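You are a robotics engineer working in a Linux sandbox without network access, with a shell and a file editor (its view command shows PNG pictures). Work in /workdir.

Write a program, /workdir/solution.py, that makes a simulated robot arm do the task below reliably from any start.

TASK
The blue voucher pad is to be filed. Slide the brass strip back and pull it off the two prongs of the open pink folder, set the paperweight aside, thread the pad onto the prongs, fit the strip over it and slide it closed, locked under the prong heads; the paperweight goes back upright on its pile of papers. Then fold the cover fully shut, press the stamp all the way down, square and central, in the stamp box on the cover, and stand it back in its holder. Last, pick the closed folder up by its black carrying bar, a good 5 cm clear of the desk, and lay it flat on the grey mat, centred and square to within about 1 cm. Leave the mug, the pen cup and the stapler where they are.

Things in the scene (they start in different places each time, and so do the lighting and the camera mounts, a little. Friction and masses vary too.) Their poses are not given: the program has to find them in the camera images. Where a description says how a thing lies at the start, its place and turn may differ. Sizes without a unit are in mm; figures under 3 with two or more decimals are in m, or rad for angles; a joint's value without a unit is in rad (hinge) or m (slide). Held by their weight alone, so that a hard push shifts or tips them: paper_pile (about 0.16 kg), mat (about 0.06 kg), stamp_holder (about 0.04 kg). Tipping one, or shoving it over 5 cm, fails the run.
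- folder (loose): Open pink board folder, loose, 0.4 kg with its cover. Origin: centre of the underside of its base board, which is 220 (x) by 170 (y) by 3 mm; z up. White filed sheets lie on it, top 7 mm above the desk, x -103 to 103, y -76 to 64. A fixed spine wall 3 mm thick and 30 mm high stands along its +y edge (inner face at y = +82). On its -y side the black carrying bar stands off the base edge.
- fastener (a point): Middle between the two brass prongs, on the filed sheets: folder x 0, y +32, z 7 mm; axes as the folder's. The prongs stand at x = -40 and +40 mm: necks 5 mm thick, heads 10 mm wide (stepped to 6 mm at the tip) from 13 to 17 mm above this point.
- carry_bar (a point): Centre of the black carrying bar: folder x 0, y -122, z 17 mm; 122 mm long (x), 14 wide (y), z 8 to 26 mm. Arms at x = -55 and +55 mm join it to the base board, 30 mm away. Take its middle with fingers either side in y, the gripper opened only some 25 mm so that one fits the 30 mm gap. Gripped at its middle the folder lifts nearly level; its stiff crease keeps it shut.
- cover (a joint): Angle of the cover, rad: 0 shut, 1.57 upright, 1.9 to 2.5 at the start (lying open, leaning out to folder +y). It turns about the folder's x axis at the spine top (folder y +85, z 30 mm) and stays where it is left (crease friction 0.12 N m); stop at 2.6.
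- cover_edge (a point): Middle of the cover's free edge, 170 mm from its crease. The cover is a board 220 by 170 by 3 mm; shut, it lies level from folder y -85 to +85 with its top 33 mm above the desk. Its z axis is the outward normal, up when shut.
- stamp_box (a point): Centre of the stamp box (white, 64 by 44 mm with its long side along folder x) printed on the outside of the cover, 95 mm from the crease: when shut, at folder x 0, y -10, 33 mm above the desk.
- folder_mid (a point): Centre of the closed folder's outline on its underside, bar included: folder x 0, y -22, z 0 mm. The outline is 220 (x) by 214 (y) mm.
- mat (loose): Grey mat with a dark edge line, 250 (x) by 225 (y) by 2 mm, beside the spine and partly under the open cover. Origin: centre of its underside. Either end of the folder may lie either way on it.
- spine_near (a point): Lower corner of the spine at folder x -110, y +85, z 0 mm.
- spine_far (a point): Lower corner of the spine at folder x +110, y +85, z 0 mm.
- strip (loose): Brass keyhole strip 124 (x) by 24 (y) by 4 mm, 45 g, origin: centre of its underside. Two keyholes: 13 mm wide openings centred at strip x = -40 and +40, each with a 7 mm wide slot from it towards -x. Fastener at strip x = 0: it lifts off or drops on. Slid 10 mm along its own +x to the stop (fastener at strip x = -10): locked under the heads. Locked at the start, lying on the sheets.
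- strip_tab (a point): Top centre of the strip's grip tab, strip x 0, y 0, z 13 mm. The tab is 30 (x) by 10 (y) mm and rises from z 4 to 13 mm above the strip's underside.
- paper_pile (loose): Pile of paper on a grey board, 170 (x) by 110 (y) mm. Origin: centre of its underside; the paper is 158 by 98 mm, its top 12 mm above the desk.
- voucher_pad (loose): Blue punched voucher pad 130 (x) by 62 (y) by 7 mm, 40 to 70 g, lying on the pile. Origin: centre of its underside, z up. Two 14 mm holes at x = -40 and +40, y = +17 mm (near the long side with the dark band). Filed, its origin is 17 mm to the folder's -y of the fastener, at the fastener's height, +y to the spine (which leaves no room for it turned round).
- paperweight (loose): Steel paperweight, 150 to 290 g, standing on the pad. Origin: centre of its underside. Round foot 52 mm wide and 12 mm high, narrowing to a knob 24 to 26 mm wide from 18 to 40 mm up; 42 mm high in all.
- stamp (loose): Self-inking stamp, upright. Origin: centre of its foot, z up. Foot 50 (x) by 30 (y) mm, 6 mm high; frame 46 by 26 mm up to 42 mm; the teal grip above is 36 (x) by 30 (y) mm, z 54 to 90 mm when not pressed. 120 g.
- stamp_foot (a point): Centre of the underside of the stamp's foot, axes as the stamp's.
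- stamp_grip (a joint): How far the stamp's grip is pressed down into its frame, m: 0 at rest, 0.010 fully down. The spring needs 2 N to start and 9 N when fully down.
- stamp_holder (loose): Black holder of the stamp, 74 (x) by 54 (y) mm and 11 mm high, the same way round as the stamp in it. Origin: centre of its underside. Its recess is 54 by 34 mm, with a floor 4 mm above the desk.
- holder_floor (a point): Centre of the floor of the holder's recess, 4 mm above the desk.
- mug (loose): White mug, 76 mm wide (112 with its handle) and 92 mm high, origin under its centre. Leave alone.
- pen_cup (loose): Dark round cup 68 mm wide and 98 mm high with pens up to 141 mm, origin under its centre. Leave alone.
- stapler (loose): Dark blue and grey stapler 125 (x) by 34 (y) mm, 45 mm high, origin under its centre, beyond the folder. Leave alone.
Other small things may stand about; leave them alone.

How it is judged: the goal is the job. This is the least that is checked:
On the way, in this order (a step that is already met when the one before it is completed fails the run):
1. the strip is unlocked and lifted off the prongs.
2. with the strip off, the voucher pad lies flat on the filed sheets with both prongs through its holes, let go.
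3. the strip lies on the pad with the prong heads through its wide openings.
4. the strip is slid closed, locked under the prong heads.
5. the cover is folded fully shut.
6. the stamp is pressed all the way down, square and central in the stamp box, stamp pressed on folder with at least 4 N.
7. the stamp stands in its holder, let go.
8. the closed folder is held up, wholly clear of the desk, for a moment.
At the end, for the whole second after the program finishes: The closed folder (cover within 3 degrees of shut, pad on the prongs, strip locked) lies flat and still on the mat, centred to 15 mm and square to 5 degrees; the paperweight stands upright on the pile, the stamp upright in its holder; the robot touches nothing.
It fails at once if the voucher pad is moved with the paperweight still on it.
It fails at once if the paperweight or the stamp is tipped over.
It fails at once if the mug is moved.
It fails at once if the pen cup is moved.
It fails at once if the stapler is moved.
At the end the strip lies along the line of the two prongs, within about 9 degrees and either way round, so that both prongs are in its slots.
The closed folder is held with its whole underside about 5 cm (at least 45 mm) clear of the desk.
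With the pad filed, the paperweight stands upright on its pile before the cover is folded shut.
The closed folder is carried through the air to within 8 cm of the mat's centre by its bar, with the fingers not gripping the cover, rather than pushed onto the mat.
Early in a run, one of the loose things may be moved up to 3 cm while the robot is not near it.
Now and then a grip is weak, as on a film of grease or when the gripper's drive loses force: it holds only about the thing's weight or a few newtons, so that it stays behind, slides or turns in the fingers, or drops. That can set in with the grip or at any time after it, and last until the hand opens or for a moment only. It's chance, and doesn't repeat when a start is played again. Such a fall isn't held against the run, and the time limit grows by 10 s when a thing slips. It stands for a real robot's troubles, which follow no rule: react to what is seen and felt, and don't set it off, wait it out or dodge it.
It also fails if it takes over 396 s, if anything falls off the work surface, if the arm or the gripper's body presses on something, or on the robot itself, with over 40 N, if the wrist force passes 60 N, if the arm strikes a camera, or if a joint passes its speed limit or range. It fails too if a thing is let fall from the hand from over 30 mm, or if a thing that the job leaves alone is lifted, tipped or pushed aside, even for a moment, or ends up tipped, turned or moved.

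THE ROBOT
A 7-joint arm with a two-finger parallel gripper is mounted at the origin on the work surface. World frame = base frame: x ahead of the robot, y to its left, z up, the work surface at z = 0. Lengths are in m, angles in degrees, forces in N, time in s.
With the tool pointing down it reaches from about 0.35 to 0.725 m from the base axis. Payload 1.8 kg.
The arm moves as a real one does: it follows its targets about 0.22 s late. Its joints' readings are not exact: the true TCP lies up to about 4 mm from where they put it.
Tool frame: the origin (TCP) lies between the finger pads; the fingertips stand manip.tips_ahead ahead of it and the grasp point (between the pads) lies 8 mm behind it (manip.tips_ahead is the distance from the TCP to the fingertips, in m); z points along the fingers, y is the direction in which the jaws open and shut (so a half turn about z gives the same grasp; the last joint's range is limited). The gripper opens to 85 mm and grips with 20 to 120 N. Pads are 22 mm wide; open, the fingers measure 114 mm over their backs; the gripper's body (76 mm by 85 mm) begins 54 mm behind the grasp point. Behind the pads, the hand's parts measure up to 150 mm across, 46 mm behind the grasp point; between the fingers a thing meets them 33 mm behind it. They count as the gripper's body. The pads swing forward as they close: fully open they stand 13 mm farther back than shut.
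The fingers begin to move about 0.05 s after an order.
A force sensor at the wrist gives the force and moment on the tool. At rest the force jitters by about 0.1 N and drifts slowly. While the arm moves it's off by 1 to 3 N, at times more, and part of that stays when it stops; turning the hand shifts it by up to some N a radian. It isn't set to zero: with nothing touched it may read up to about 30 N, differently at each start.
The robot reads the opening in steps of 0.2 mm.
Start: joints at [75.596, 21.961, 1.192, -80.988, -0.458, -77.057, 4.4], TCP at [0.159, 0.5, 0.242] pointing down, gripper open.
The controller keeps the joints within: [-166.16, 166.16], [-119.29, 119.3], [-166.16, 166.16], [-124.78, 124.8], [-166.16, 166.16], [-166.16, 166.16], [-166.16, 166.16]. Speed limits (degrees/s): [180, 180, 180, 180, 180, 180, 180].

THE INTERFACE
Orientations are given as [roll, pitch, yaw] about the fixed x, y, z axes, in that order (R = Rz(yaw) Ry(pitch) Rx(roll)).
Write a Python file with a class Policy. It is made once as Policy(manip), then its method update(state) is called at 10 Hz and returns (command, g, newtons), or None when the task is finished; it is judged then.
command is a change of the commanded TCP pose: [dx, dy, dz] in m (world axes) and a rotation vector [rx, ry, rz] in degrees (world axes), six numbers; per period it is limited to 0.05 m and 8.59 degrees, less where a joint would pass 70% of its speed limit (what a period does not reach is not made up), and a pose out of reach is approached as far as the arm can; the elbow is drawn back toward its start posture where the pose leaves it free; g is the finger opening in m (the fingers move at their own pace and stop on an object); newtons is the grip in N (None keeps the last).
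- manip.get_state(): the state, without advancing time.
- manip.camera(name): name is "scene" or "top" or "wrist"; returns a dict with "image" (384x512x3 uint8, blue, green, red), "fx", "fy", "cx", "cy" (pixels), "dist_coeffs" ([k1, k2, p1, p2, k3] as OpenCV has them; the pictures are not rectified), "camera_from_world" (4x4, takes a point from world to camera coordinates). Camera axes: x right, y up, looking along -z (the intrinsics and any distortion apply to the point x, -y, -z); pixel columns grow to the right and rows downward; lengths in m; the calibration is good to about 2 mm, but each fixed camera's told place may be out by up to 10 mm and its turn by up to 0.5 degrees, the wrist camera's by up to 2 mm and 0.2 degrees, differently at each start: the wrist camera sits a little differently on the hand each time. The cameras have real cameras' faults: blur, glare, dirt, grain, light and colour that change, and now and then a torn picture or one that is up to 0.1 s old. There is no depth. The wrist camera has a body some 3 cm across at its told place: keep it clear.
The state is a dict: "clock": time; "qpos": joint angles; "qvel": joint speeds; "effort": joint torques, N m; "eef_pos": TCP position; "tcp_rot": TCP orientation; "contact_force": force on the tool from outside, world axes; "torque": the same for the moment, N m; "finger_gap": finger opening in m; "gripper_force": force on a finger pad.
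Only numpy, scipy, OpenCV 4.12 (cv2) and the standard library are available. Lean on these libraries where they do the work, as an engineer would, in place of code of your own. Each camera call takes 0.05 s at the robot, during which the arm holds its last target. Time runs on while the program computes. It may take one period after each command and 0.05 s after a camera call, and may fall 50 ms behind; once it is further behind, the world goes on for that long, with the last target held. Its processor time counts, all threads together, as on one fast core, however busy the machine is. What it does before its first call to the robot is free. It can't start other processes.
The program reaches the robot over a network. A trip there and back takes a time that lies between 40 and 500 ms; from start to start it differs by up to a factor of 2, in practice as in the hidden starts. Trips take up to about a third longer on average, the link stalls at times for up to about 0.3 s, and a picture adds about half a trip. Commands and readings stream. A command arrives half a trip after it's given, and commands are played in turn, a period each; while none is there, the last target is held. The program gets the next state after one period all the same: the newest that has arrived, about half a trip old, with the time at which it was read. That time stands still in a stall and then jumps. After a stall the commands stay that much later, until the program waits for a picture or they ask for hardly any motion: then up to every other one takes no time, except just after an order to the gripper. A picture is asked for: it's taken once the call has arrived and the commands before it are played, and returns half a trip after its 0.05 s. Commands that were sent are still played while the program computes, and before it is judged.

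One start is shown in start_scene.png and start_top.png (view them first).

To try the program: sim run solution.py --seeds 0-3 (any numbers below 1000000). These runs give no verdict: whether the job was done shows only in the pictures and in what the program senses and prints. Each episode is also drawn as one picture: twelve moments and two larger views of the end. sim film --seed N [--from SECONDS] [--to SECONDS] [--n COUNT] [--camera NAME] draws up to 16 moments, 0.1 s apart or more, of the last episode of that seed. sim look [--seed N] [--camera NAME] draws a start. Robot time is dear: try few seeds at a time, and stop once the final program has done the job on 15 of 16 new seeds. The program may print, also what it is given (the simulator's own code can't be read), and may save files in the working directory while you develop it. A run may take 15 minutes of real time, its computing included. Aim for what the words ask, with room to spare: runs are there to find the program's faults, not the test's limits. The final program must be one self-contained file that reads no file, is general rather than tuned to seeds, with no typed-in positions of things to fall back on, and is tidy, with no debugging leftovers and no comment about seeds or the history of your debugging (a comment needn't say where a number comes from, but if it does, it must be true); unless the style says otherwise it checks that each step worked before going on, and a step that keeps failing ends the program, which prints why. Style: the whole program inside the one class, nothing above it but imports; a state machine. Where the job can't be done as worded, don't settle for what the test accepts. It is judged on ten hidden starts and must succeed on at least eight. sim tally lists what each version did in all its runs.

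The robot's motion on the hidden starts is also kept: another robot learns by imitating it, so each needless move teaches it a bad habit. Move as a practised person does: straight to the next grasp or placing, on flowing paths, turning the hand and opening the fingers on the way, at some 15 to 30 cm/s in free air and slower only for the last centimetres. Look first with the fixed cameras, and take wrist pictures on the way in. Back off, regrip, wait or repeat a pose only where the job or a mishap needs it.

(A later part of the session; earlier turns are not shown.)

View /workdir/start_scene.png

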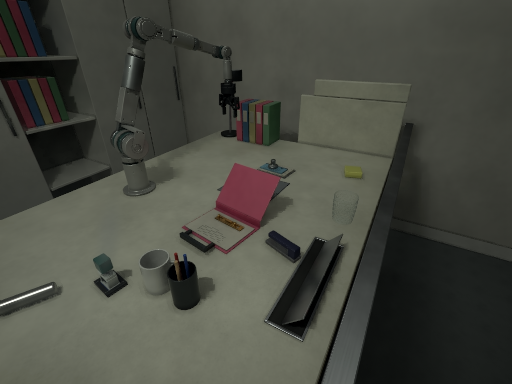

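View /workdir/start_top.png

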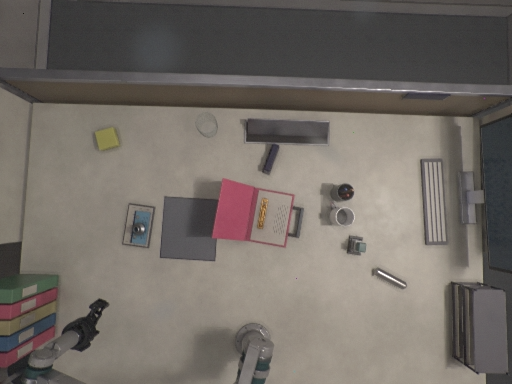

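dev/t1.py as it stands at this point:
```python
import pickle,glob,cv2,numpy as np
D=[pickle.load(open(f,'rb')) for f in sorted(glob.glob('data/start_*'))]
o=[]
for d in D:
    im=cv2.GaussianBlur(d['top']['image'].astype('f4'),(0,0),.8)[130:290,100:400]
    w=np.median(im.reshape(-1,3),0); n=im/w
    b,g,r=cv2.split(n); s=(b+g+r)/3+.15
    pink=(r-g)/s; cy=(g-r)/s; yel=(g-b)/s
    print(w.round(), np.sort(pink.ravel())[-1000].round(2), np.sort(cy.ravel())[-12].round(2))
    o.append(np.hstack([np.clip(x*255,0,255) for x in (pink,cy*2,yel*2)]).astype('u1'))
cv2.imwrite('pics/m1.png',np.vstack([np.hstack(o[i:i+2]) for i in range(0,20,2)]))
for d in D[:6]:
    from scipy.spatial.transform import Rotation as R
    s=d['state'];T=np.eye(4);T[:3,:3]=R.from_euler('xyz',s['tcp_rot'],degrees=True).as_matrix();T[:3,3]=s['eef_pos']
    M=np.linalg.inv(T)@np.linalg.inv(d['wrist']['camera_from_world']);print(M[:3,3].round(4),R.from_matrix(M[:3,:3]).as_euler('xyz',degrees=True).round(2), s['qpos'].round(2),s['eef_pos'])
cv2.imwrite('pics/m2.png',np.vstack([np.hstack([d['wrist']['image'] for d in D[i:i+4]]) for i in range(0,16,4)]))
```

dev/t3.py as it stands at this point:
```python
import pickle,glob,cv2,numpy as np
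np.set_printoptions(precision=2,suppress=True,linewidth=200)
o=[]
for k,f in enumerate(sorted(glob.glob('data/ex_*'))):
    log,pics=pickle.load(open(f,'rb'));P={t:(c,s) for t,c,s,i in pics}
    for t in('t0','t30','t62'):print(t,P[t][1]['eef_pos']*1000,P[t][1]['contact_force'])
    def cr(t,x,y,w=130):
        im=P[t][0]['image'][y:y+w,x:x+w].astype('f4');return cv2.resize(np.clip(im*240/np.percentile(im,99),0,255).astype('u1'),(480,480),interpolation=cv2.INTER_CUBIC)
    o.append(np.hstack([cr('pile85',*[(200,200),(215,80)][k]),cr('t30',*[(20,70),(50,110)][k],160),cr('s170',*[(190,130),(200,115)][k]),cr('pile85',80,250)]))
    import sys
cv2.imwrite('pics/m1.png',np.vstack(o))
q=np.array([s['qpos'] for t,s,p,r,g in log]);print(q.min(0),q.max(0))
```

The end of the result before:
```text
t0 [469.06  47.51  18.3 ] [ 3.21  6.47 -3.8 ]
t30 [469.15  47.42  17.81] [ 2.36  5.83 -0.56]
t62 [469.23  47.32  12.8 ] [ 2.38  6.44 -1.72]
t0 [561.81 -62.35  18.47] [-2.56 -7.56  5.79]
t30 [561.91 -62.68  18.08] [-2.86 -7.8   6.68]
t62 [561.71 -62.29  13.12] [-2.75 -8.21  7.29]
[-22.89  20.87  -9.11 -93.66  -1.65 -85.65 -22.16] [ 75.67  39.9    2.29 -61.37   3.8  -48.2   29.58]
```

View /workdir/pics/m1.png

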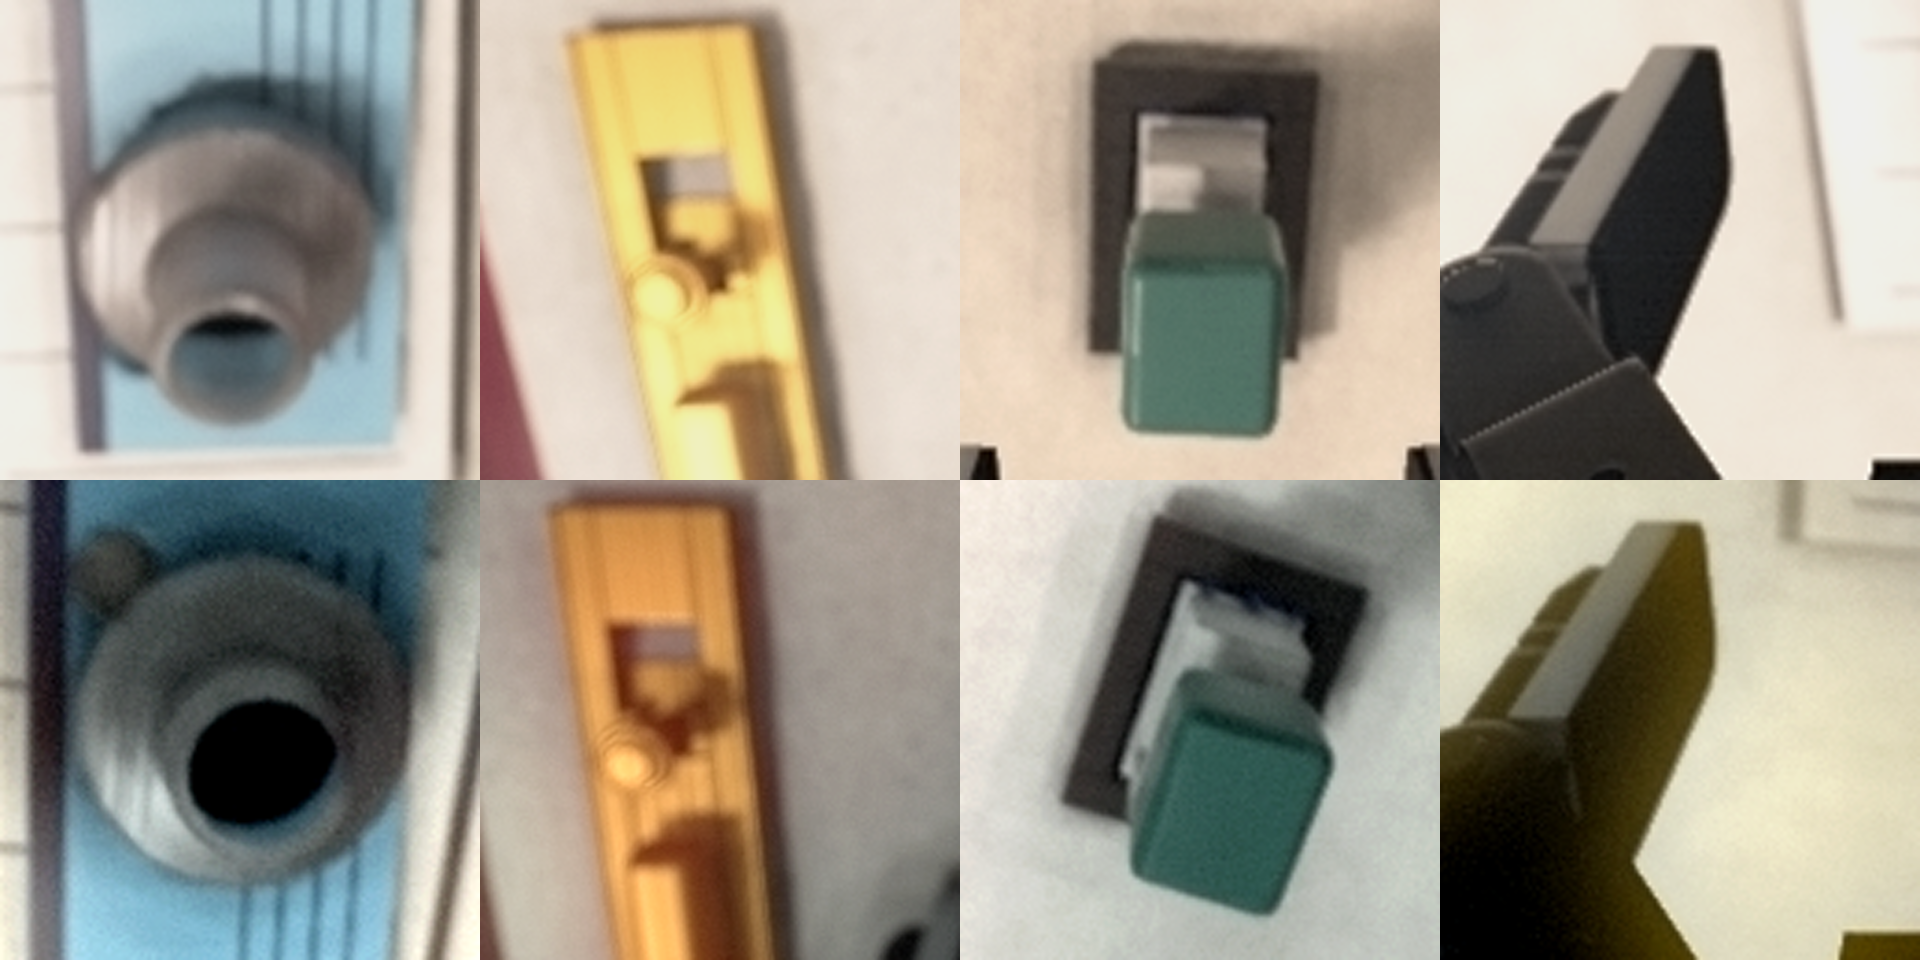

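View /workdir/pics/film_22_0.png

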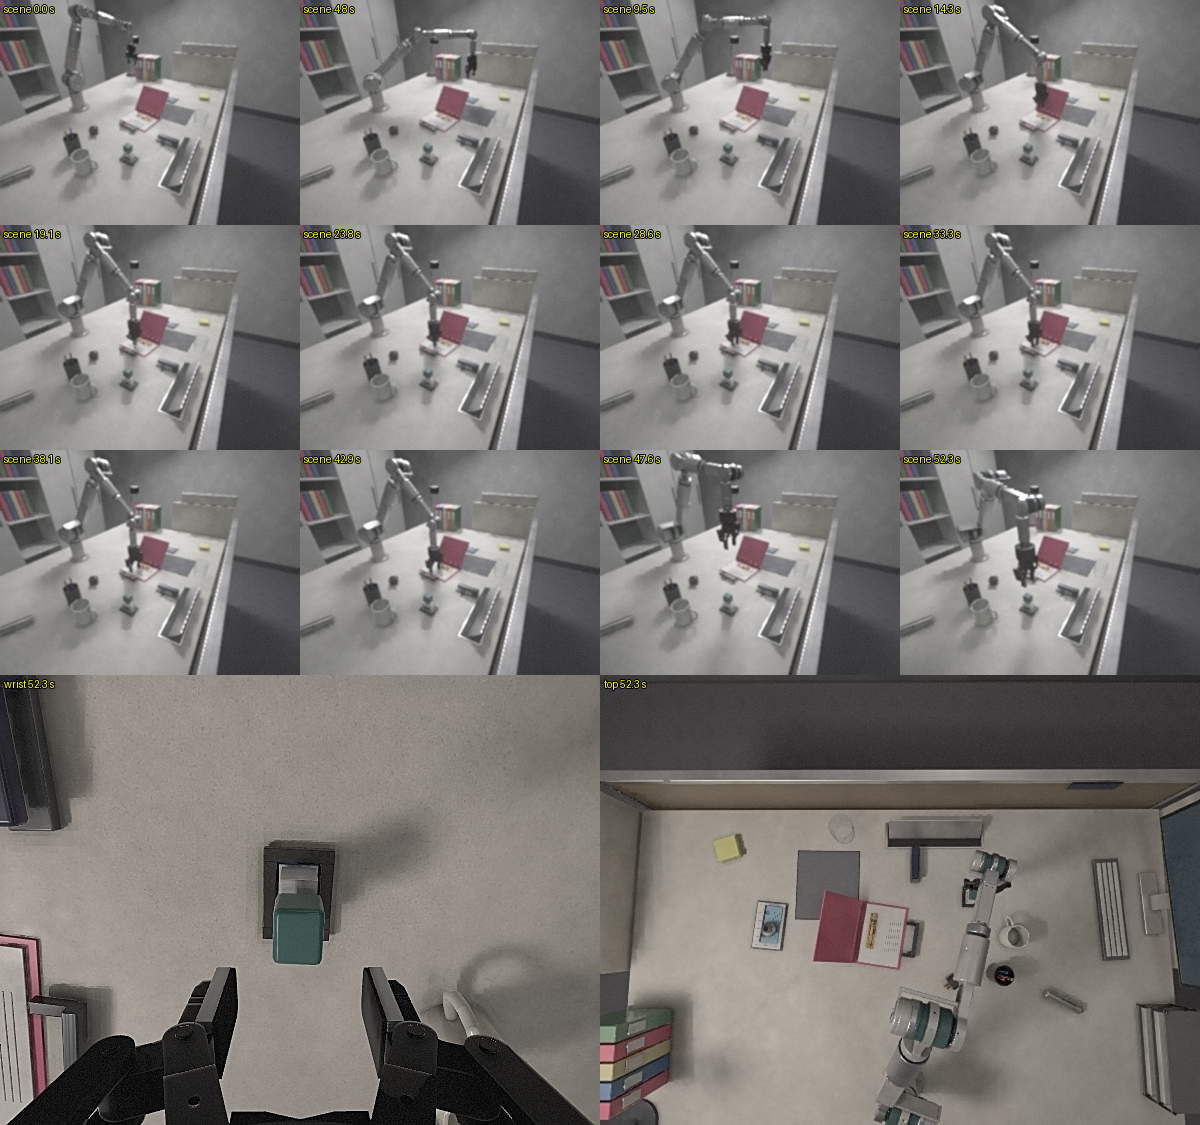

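```bash
cd /workdir; cat > dev/vis.py <<'E'
from types import SimpleNamespace

import cv2
import numpy as np
from scipy.ndimage import gaussian_filter1d
from scipy.spatial.transform import Rotation


class Policy:
    # Colour contrasts as weights on (blue, green, red): higher inside a thing than around it.
    PINK, BLUE, BRASS, TEAL = (0, -1, 1), (1, 0, -1), (-1, 0, 1), (0, 1, -1)
    PAPER, DARK, ANY = (.3, .7, -.4), (-.2, -.3, -.2), (0, 0, 0)

    # ---------------------------------------------------------------- geometry
    @staticmethod
    def turn(pose):
        """Rotation matrix of a pose (x, y, z, yaw, pitch, roll)."""
        return Rotation.from_euler("ZYX", pose[3:6]).as_matrix()

    @classmethod
    def at(cls, pose, point):
        """World position of a point, or of rows of points, given in a pose's own frame."""
        return np.asarray(point, float) @ cls.turn(pose).T + pose[:3]

    @staticmethod
    def level(point, yaw=0.0):
        return np.array([*point, yaw, 0.0, 0.0])

    @staticmethod
    def wrap(angle, period=2 * np.pi):
        return (angle + period / 2) % period - period / 2

    @staticmethod
    def corners(x, y, z):
        return np.array([(a, b, c) for a in x for b in y for c in z])

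    # ---------------------------------------------------------------- outlines
    # An outline has one row per edge point: position (3), direction along the edge (3),
    # outward direction (3), colour contrast (3), and the height of the side wall under it.
    @staticmethod
    def line(start, end, outward, colour, wall=0.0, count=10):
        start, end = np.array(start, float), np.array(end, float)
        along = (end - start) / np.linalg.norm(end - start)
        return np.array([[*(start + (end - start) * u), *along, *outward, *colour, wall]
                         for u in np.linspace(.07, .93, count)])

    @classmethod
    def box(cls, x, y, z, colour, wall=0.0, sides="NSEW", step=.006):
        """Top edges of a box; N is its +y side and E its +x side."""
        ends = {"N": ((x[0], y[1], z), (x[1], y[1], z), (0, 1, 0)),
                "S": ((x[0], y[0], z), (x[1], y[0], z), (0, -1, 0)),
                "E": ((x[1], y[0], z), (x[1], y[1], z), (1, 0, 0)),
                "W": ((x[0], y[0], z), (x[0], y[1], z), (-1, 0, 0))}
        return np.vstack([cls.line(*ends[s], colour, wall, max(
            8, int(np.linalg.norm(np.subtract(*ends[s][:2])) / step))) for s in sides])

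    @staticmethod
    def ring(x, y, z, radius, colour, wall=0.0, count=24, hole=False):
        sign = -1 if hole else 1
        angles = np.linspace(0, 2 * np.pi, count, endpoint=False)
        return np.array([[x + radius * c, y + radius * s, z, -s, c, 0, sign * c, sign * s, 0, *colour, wall]
                         for c, s in zip(np.cos(angles), np.sin(angles))])

    def build_outlines(self):
        box, ring = self.box, self.ring
        holes = [ring(x, .017, .007, .007, self.BLUE, .007, 12, hole=True) for x in (-.04, .04)]
        grip = box((-.018, .018), (-.015, .015), .089, self.TEAL, .034, step=.003)
        holder = box((-.037, .037), (-.027, .027), .011, self.DARK, .011)
        return {
            "open folder": np.vstack([
                box((-.103, .103), (-.076, .064), .007, self.PAPER, .004),
                box((-.11, .11), (-.085, .082), .003, self.PINK, .003, "SEW", .012)]),
            "shut folder": np.vstack([
                box((-.11, .11), (-.085, .085), .033, self.PINK, 0, "SEW", .008),
                box((-.11, .11), (-.085, .085), .033, self.PINK, .033, "N", .008),
                box((-.032, .032), (-.032, .012), .033, self.PAPER, step=.005)]),
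            "strip": box((-.062, .062), (-.012, .012), .004, self.BRASS, .004, step=.004),
            "pad": np.vstack([
                box((-.065, .065), (-.031, .031), .007, self.BLUE, .007, "S", .005),
                box((-.065, .065), (-.031, .024), .007, self.BLUE, .007, "EW", .004),
                box((-.065, .065), (-.031, .031), .007, self.DARK, .007, "N", .005), *holes]),
            "pile": box((-.085, .085), (-.055, .055), .003, self.DARK, .003),
            "weight": np.vstack([ring(0, 0, .011, .026, self.ANY, .011, 40),
                                 ring(0, 0, .039, .013, self.ANY, 0, 20)]),
            "stamp": grip, "holder": holder, "stamp in holder": np.vstack([grip, holder]),
            "mat": box((-.125, .125), (-.1125, .1125), .002, self.DARK, step=.01),
            "mug": np.vstack([ring(0, 0, .092, .034, self.DARK, 0, 32), ring(0, 0, .092, .038, self.ANY, .092, 32)]),
            "pen cup": ring(0, 0, .098, .034, self.DARK, .098, 32),
        }

    # ---------------------------------------------------------------- pictures
    def develop(self, shot):
        """Rectified, white-balanced picture with its projection."""
        lens = np.array([[shot["fx"], 0, shot["cx"]], [0, shot["fy"], shot["cy"]], [0, 0, 1]])
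        size = shot["image"].shape[1::-1]
        maps = cv2.initUndistortRectifyMap(lens, np.asarray(shot["dist_coeffs"]), None, lens, size, cv2.CV_32FC1)
        image = cv2.remap(shot["image"], *maps, cv2.INTER_LINEAR, borderMode=cv2.BORDER_REPLICATE).astype("f4")
        pixels = image[::6, ::6].reshape(-1, 3)
        pale = pixels[pixels[:, 2] < 1.45 * pixels[:, 1] + 1]
        white = np.median(pale[pale[:, 1] >= np.percentile(pale[:, 1], 60)], axis=0)
        clear = np.zeros(size[::-1], np.uint8)
        clear[5:-5, 5:-5] = 1
        view = SimpleNamespace(image=image / np.maximum(white, 1), lens=lens, clear=clear)
        self.place_camera(view, np.linalg.inv(shot["camera_from_world"]))
        return view

    @staticmethod
    def place_camera(view, frame):
        view.frame, view.eye = frame, frame[:3, 3]
        view.matrix = view.lens @ np.diag([1., -1., -1.]) @ np.linalg.inv(frame)[:3]

    @staticmethod
    def project(view, points):
        rays = points @ view.matrix[:, :3].T + view.matrix[:, 3]
        return rays[..., :2] / np.maximum(rays[..., 2:], 1e-3)

    @staticmethod
    def back_project(view, pixel, z):
        ray = np.linalg.solve(view.matrix[:, :3], [*pixel, 1.0])
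        return view.eye + ray * (z - view.eye[2]) / ray[2]

    def masked(self, view, *solids):
        """The view with the convex solids (rows of world points) marked as hiding what is behind."""
        clear = view.clear.copy()
        for solid in solids:
            hull = cv2.convexHull(np.clip(self.project(view, solid), -3000, 3000).astype(np.int32))
            cv2.fillConvexPoly(clear, hull, 0)
        return SimpleNamespace(**{**vars(view), "clear": clear})

    def silhouette(self, view, outline, pose):
        """An outline's points as the camera sees them: own frame, pixels, outward pixel normals."""
        turn = self.turn(pose)
        points = outline[:, :3].copy()
        facing = np.sum(((view.eye - pose[:3]) @ turn - points) * outline[:, 6:9], axis=1) > 0
        points[:, 2] -= facing * outline[:, 12]
        world = points @ turn.T + pose[:3]
        pixels = self.project(view, world)
        along = self.project(view, world + 1e-3 * outline[:, 3:6] @ turn.T) - pixels
        outward = self.project(view, world + 1e-3 * outline[:, 6:9] @ turn.T) - pixels
        normals = along[:, ::-1] * [1, -1] / (np.linalg.norm(along, axis=1, keepdims=True) + 1e-9)
        return points, pixels, normals * np.sign(np.sum(normals * outward, axis=1, keepdims=True))

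    @staticmethod
    def sample(image, pixels, how=cv2.INTER_LINEAR):
        return cv2.remap(image, pixels.astype("f4"), None, how)

    def scan(self, view, outline, guess, radius, turns, step):
        """Best pose, and its score, on a grid of shifts and turns around a guess."""
        outline = outline[::max(1, len(outline) // 48)]
        blur = max(.8, .55 * step * view.lens[0, 0] / np.linalg.norm(view.eye - guess[:3]))
        image = cv2.GaussianBlur(view.image, (0, 0), blur)
        gain = view.clear[..., None] * np.float32(blur * 2.5 / 8 / .15)
        slopes = [cv2.Sobel(image, cv2.CV_32F, *axis) * gain for axis in ((1, 0), (0, 1))]
        colours, kinds = np.unique(outline[:, 9:12].astype("f4"), axis=0, return_inverse=True)
        fields = [np.dstack([s @ (c if c.any() else np.float32(self.DARK)) for s in slopes]) for c in colours]
        ticks = np.arange(-round(radius / step), round(radius / step) + 1) * step
        shifts = self.corners(ticks, ticks, [0.0])
        moved = (shifts @ view.matrix[:, :3].T).astype("f4")
        best, best_score = guess, -np.inf
        for turn in turns:
            pose = guess + [0, 0, 0, turn, 0, 0]
            points, _, normals = self.silhouette(view, outline, pose)
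            rays = (self.at(pose, points) @ view.matrix[:, :3].T + view.matrix[:, 3]).astype("f4")
            scores = np.zeros(len(shifts))
            for kind, (colour, field) in enumerate(zip(colours, fields)):
                rows = kinds.ravel() == kind
                u, v, w = (rays[rows, i, None] + moved[:, i] for i in range(3))
                slope = cv2.remap(field, u / w, v / w, cv2.INTER_LINEAR)
                across = normals[rows].astype("f4")
                fall = -slope[..., 0] * across[:, :1] - slope[..., 1] * across[:, 1:]
                if not colour.any():
                    fall = abs(fall) - abs(slope[..., 0] * across[:, 1:] - slope[..., 1] * across[:, :1])
                scores += (fall / (1 + abs(fall))).sum(axis=0) / len(outline)
            if scores.max() > best_score:
                best, best_score = pose + [*shifts[scores.argmax()], 0, 0, 0], scores.max()
        return best, best_score

    def edges(self, view, outline, pixels, normals, reach):
        """Offset in pixels from each outline point to the nearest strong edge, and its strength."""
        steps = np.arange(-reach - 3, reach + 3.1, .5)
        spots = pixels[:, None] + normals[:, None] * steps[:, None]
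        side = 1.5 * normals[:, None, ::-1] * [1, -1]
        profiles = sum(self.sample(view.image, spots + k * side) for k in (-1, 0, 1)) / 3
        slopes = 10 * gaussian_filter1d(profiles, 2.2, axis=1, order=1)[:, 6:-6]
        colours, steps = outline[:, None, 9:12], steps[6:-6]
        fall = np.where(colours.any(axis=2), -np.sum(slopes * colours, axis=2), .5 * np.linalg.norm(slopes, axis=2))
        before, here, after = fall[:, :-2], fall[:, 1:-1], fall[:, 2:]
        peaks = np.where((here >= before) & (here > after), here, 0)
        rows, pick = np.arange(len(fall)), np.argmax(peaks * np.exp(-(steps[1:-1] / reach) ** 2), axis=1)
        before, here, after = before[rows, pick], here[rows, pick], after[rows, pick]
        fraction = np.clip((after - before) / np.maximum(4 * here - 2 * before - 2 * after, 1e-9), -.5, .5)
        return steps[1 + pick] + .5 * fraction, peaks[rows, pick]

    def fit(self, view, outline, guess, spread, reaches=(6, 4, 3, 3)):
        """Robust fit of an outline to a picture; spread is the doubt in each of the guess's six values.

        Returns the pose and the share of the visible outline that lies on an edge.
        """
        pose, spread = guess.copy(), np.asarray(spread, float)
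        free = np.flatnonzero(spread)
        for reach in reaches:
            points, pixels, normals = self.silhouette(view, outline, pose)
            seen = self.sample(view.clear, pixels[:, None], cv2.INTER_NEAREST).ravel() > 0
            if seen.sum() < max(8, .2 * len(outline)):
                return pose, 0.0
            points, pixels, normals = points[seen], pixels[seen], normals[seen]
            offset, strength = self.edges(view, outline[seen], pixels, normals, reach)
            trust = np.clip(strength / .08 - .25, 0, 1)
            slopes = np.stack([np.sum((self.project(view, self.at(pose + 1e-5 * np.eye(6)[i], points)) - pixels)
                                      * normals, axis=1) / 1e-5 * spread[i] for i in free], axis=1)
            prior, change = (guess - pose)[free] / spread[free], np.zeros(len(free))
            for scale in np.linspace(reach / 2, max(.7, reach / 5), 5):
                weights = trust / (1 + ((offset - slopes @ change) / scale) ** 2) ** 2
                change = np.linalg.solve(slopes.T * weights @ slopes + np.eye(len(free)),
                                         slopes.T * weights @ offset + prior)
            pose[free] += change * spread[free]
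        return pose, float(np.mean((abs(offset - slopes @ change) < 1.5) & (trust > .2)))
E
cat > dev/util.py <<'E'
import pickle,glob,cv2,numpy as np,time,sys
np.set_printoptions(precision=2,suppress=True,linewidth=200)
def canvas(v,k=1):
    return cv2.resize(np.clip(v.image*200,0,255).astype('u1'),None,fx=k,fy=k,interpolation=cv2.INTER_CUBIC)
def draw(p,im,v,o,pose,k=1,col=(0,255,0)):
    _,px,n=p.silhouette(v,o,pose)
    for q in px:
        x,y=int(round(q[0])),int(round(q[1]))
        ok=0<=x<512 and 0<=y<384 and v.clear[y,x]
        if abs(q).max()<5000: cv2.circle(im,tuple(((q+.5)*k*16-8).astype(int)),12 if k==1 else 18,col if ok else (255,0,255),-1,cv2.LINE_AA,4)
def sheet(ims,n,f):
    ims=list(ims)
    while len(ims)%n: ims.append(ims[0]*0)
    cv2.imwrite(f,np.vstack([np.hstack(ims[i:i+n]) for i in range(0,len(ims),n)]))
def mm(p): return np.r_[p[:3]*1000,np.degrees(p[3:])]
E
cat > dev/t4.py <<'E'
from util import *
from vis import Policy
p=Policy();O=p.build_outlines()
D=[pickle.load(open(f,'rb')) for f in sorted(glob.glob('data/start_*'))]
ims=[]
def peaks(v,col,size,z,n=1):
    f=cv2.GaussianBlur(v.image,(0,0),.8); f=(f@np.float32(col))/(f.mean(2)+.3)
    s=size*v.lens[0,0]/v.eye[2]
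    f=cv2.GaussianBlur(f,(0,0),s)-cv2.GaussianBlur(f,(0,0),2.5*s)
    zone=p.project(v,np.array([[.22,-.66,z],[.22,.66,z],[.78,.66,z],[.78,-.66,z]]))
    m=cv2.fillConvexPoly(np.zeros(f.shape,'u1'),zone.astype('i4'),1)
    out=[]
    for i in range(n):
        _,val,_,loc=cv2.minMaxLoc(f,m);out.append(p.back_project(v,loc,z)*[1,1,0]);cv2.circle(m,loc,int(.06*v.lens[0,0]/v.eye[2]+2*s),0,-1)
    return out
S=[.01,.01,0,.1,0,0]
for i,d in enumerate(D):
    t=time.process_time();v=p.develop(d['top']);im=canvas(v,2);R={}
    def go(name,c,z,rad,turns,step):
        g,sc=max((p.scan(v,O[name],p.level(q+[0,0,z]),rad,turns,step) for q in c),key=lambda a:a[1])
        q,ql=p.fit(v,O[name],g,S,(3,2,2));draw(p,im,v,O[name],q,2);R[name]=q
        print('%s %.2f %.2f'%(name[-6:],sc,ql),mm(q)[[0,1,3]].round(),end=' | ');return q
    f=go('open folder',peaks(v,p.PINK,.06,.02),0,.19,np.radians(np.arange(-180,180,7.5)),.008)
    pad=go('pad',peaks(v,p.BLUE,.025,.02),.012,.05,np.radians(np.arange(-180,180,7.5)),.004)
    st=go('stamp in holder',[q for q in peaks(v,p.TEAL,.012,.085,4) if np.linalg.norm(q-pad[:3])>.12],0,.016,np.radians(np.arange(-90,90,10)),.004)
    go('mug',[p.at(f,[0,-.3,0])],0,.3,[0],.005)
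    go('pen cup',[p.at(f,[0,-.3,0])],0,.3,[0],.005)
    print('t%.2f'%(time.process_time()-t))
    ims.append(im[270:580,200:820])
sheet(ims,3,'pics/m1.png')
E
OMP_NUM_THREADS=1 python3 dev/t4.py
```

View /workdir/pics/m1.png

```text
folder 0.52 1.00 [497.  77.  -9.] | pad 0.45 0.91 [538. 462.  -8.] | holder 0.42 0.95 [ 630. -241.   -3.] | mug 0.46 0.75 [ 360. -329.    0.] | en cup 0.55 1.00 [ 363. -325.    0.] | t0.88
folder 0.38 1.00 [ 500. -130.  -27.] | pad 0.42 0.93 [538. 476.  11.] | holder 0.38 0.89 [ 493. -409.    8.] | mug 0.47 0.91 [ 636. -381.    0.] | en cup 0.55 1.00 [ 634. -377.    0.] | t0.77
folder 0.51 1.00 [545. -31.  16.] | pad 0.35 0.87 [454. 382.  14.] | holder 0.17 0.45 [459.  -4.  11.] | mug 0.47 0.94 [ 600. -370.    0.] | en cup 0.53 1.00 [ 598. -367.    0.] | t0.78
folder 0.43 1.00 [ 569. -136.   -5.] | pad 0.39 0.91 [476. 425.  19.] | holder 0.38 0.80 [ 489. -398.   -4.] | mug 0.51 0.77 [ 396. -328.    0.] | en cup 0.56 1.00 [ 397. -324.    0.] | t0.80
folder 0.47 0.99 [ 521. -130.   -3.] | pad 0.33 0.86 [493. 470.   3.] | holder 0.18 0.51 [444. -76.  84.] | mug 0.45 0.80 [ 634. -374.    0.] | en cup 0.54 1.00 [ 633. -368.    0.] | t0.62
folder 0.41 0.96 [554. -45.   0.] | pad 0.41 0.92 [463. 483.  -3.] | holder 0.36 0.93 [ 577. -375.   14.] | mug 0.47 0.92 [ 327. -373.    0.] | en cup 0.55 1.00 [ 328. -370.    0.] | t0.59
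folder 0.56 1.00 [ 570. -121.   -8.] | pad 0.41 0.91 [451. 501.  12.] | holder 0.37 0.80 [ 529. -427.   16.] | mug 0.52 0.91 [ 638. -361.    0.] | en cup 0.60 1.00 [ 636. -359.    0.] | t0.83
folder 0.44 0.88 [ 554. -171. -165.] | pad 0.42 0.91 [496. 385.   8.] | holder 0.35 0.77 [ 514. -414.  -12.] | mug 0.37 0.39 [ 353. -179.   -0.] | en cup 0.47 0.56 [ 348. -165.    0.] | t0.81
folder 0.50 1.00 [540.  24.   2.] | pad 0.38 0.91 [392. 436.  -1.] | holder 0.14 0.29 [656. 108.  40.] | mug 0.49 0.94 [ 428. -429.    0.] | en cup 0.54 0.91 [ 430. -426.    0.] | t0.78
folder 0.51 1.00 [607. -97.  -2.] | pad 0.20 0.50 [612. 184. -88.] | holder 0.38 0.87 [ 508. -289.    2.] | mug 0.47 0.75 [ 508. -486.    0.] | en cup 0.56 1.00 [ 507. -481.    0.] | t0.79
folder 0.54 1.00 [527. -27.   1.] | pad 0.44 0.94 [488. 510.  11.] | holder 0.39 0.82 [ 292. -302.    7.] | mug 0.49 0.81 [ 521. -391.    0.] | en cup 0.56 1.00 [ 522. -386.    0.] | t0.77
folder 0.35 1.00 [ 535. -150.  -34.] | pad 0.37 0.89 [520. 459.  12.] | holder 0.33 0.80 [ 578. -402.   12.] | mug 0.38 0.69 [ 353. -330.    0.] | en cup 0.43 0.97 [ 356. -327.    0.] | t0.90
folder 0.52 1.00 [541. -30. -15.] | pad 0.42 0.89 [370. 343.   1.] | holder 0.20 0.40 [476.  37. -13.] | mug 0.40 0.81 [ 459. -241.    0.] | en cup 0.47 1.00 [ 461. -237.    0.] | t0.89
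folder 0.43 0.99 [573. 101.  24.] | pad 0.18 0.35 [441. 318.  88.] | holder 0.40 0.93 [ 535. -262.  -18.] | mug 0.45 0.88 [ 474. -390.    0.] | en cup 0.51 1.00 [ 475. -386.    0.] | t0.86
folder 0.54 1.00 [533.  48.   8.] | pad 0.42 0.91 [516. 471.  -7.] | holder 0.18 0.43 [450.  81.  10.] | mug 0.51 0.81 [ 469. -362.    0.] | en cup 0.58 1.00 [ 468. -358.    0.] | t0.94
folder 0.47 1.00 [566.  39.   4.] | pad 0.41 0.91 [455. 529. -14.] | holder 0.37 0.76 [ 294. -317.  -12.] | mug 0.48 0.86 [ 643. -317.    0.] | en cup 0.57 1.00 [ 642. -315.    0.] | t0.94
folder 0.54 1.00 [ 578. -147.   -7.] | pad 0.40 0.91 [411. 391.  11.] | holder 0.20 0.46 [508. -85. -10.] | mug 0.49 0.83 [ 611. -370.    0.] | en cup 0.52 0.97 [ 609. -367.    0.] | t0.85
folder 0.40 1.00 [539. -45.  -3.] | pad 0.40 0.91 [408. 424.   6.] | holder 0.40 0.83 [ 566. -250.    6.] | mug 0.35 0.80 [ 562. -231.   -0.] | en cup 0.40 1.00 [ 356. -359.    0.] | t0.90
folder 0.48 0.91 [ 530. -134.   -2.] | pad 0.41 0.90 [463. 393.   2.] | holder 0.42 0.71 [ 312. -306.    3.] | mug 0.50 0.66 [ 510. -337.    0.] | en cup 0.58 0.97 [ 511. -331.    0.] | t0.87
folder 0.53 1.00 [ 532. -127.   -9.] | pad 0.39 0.86 [452. 435.  -7.] | holder 0.22 0.50 [462. -61.  -9.] | mug 0.46 0.81 [ 519. -335.    0.] | en cup 0.53 0.94 [ 519. -333.    0.] | t0.81
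```

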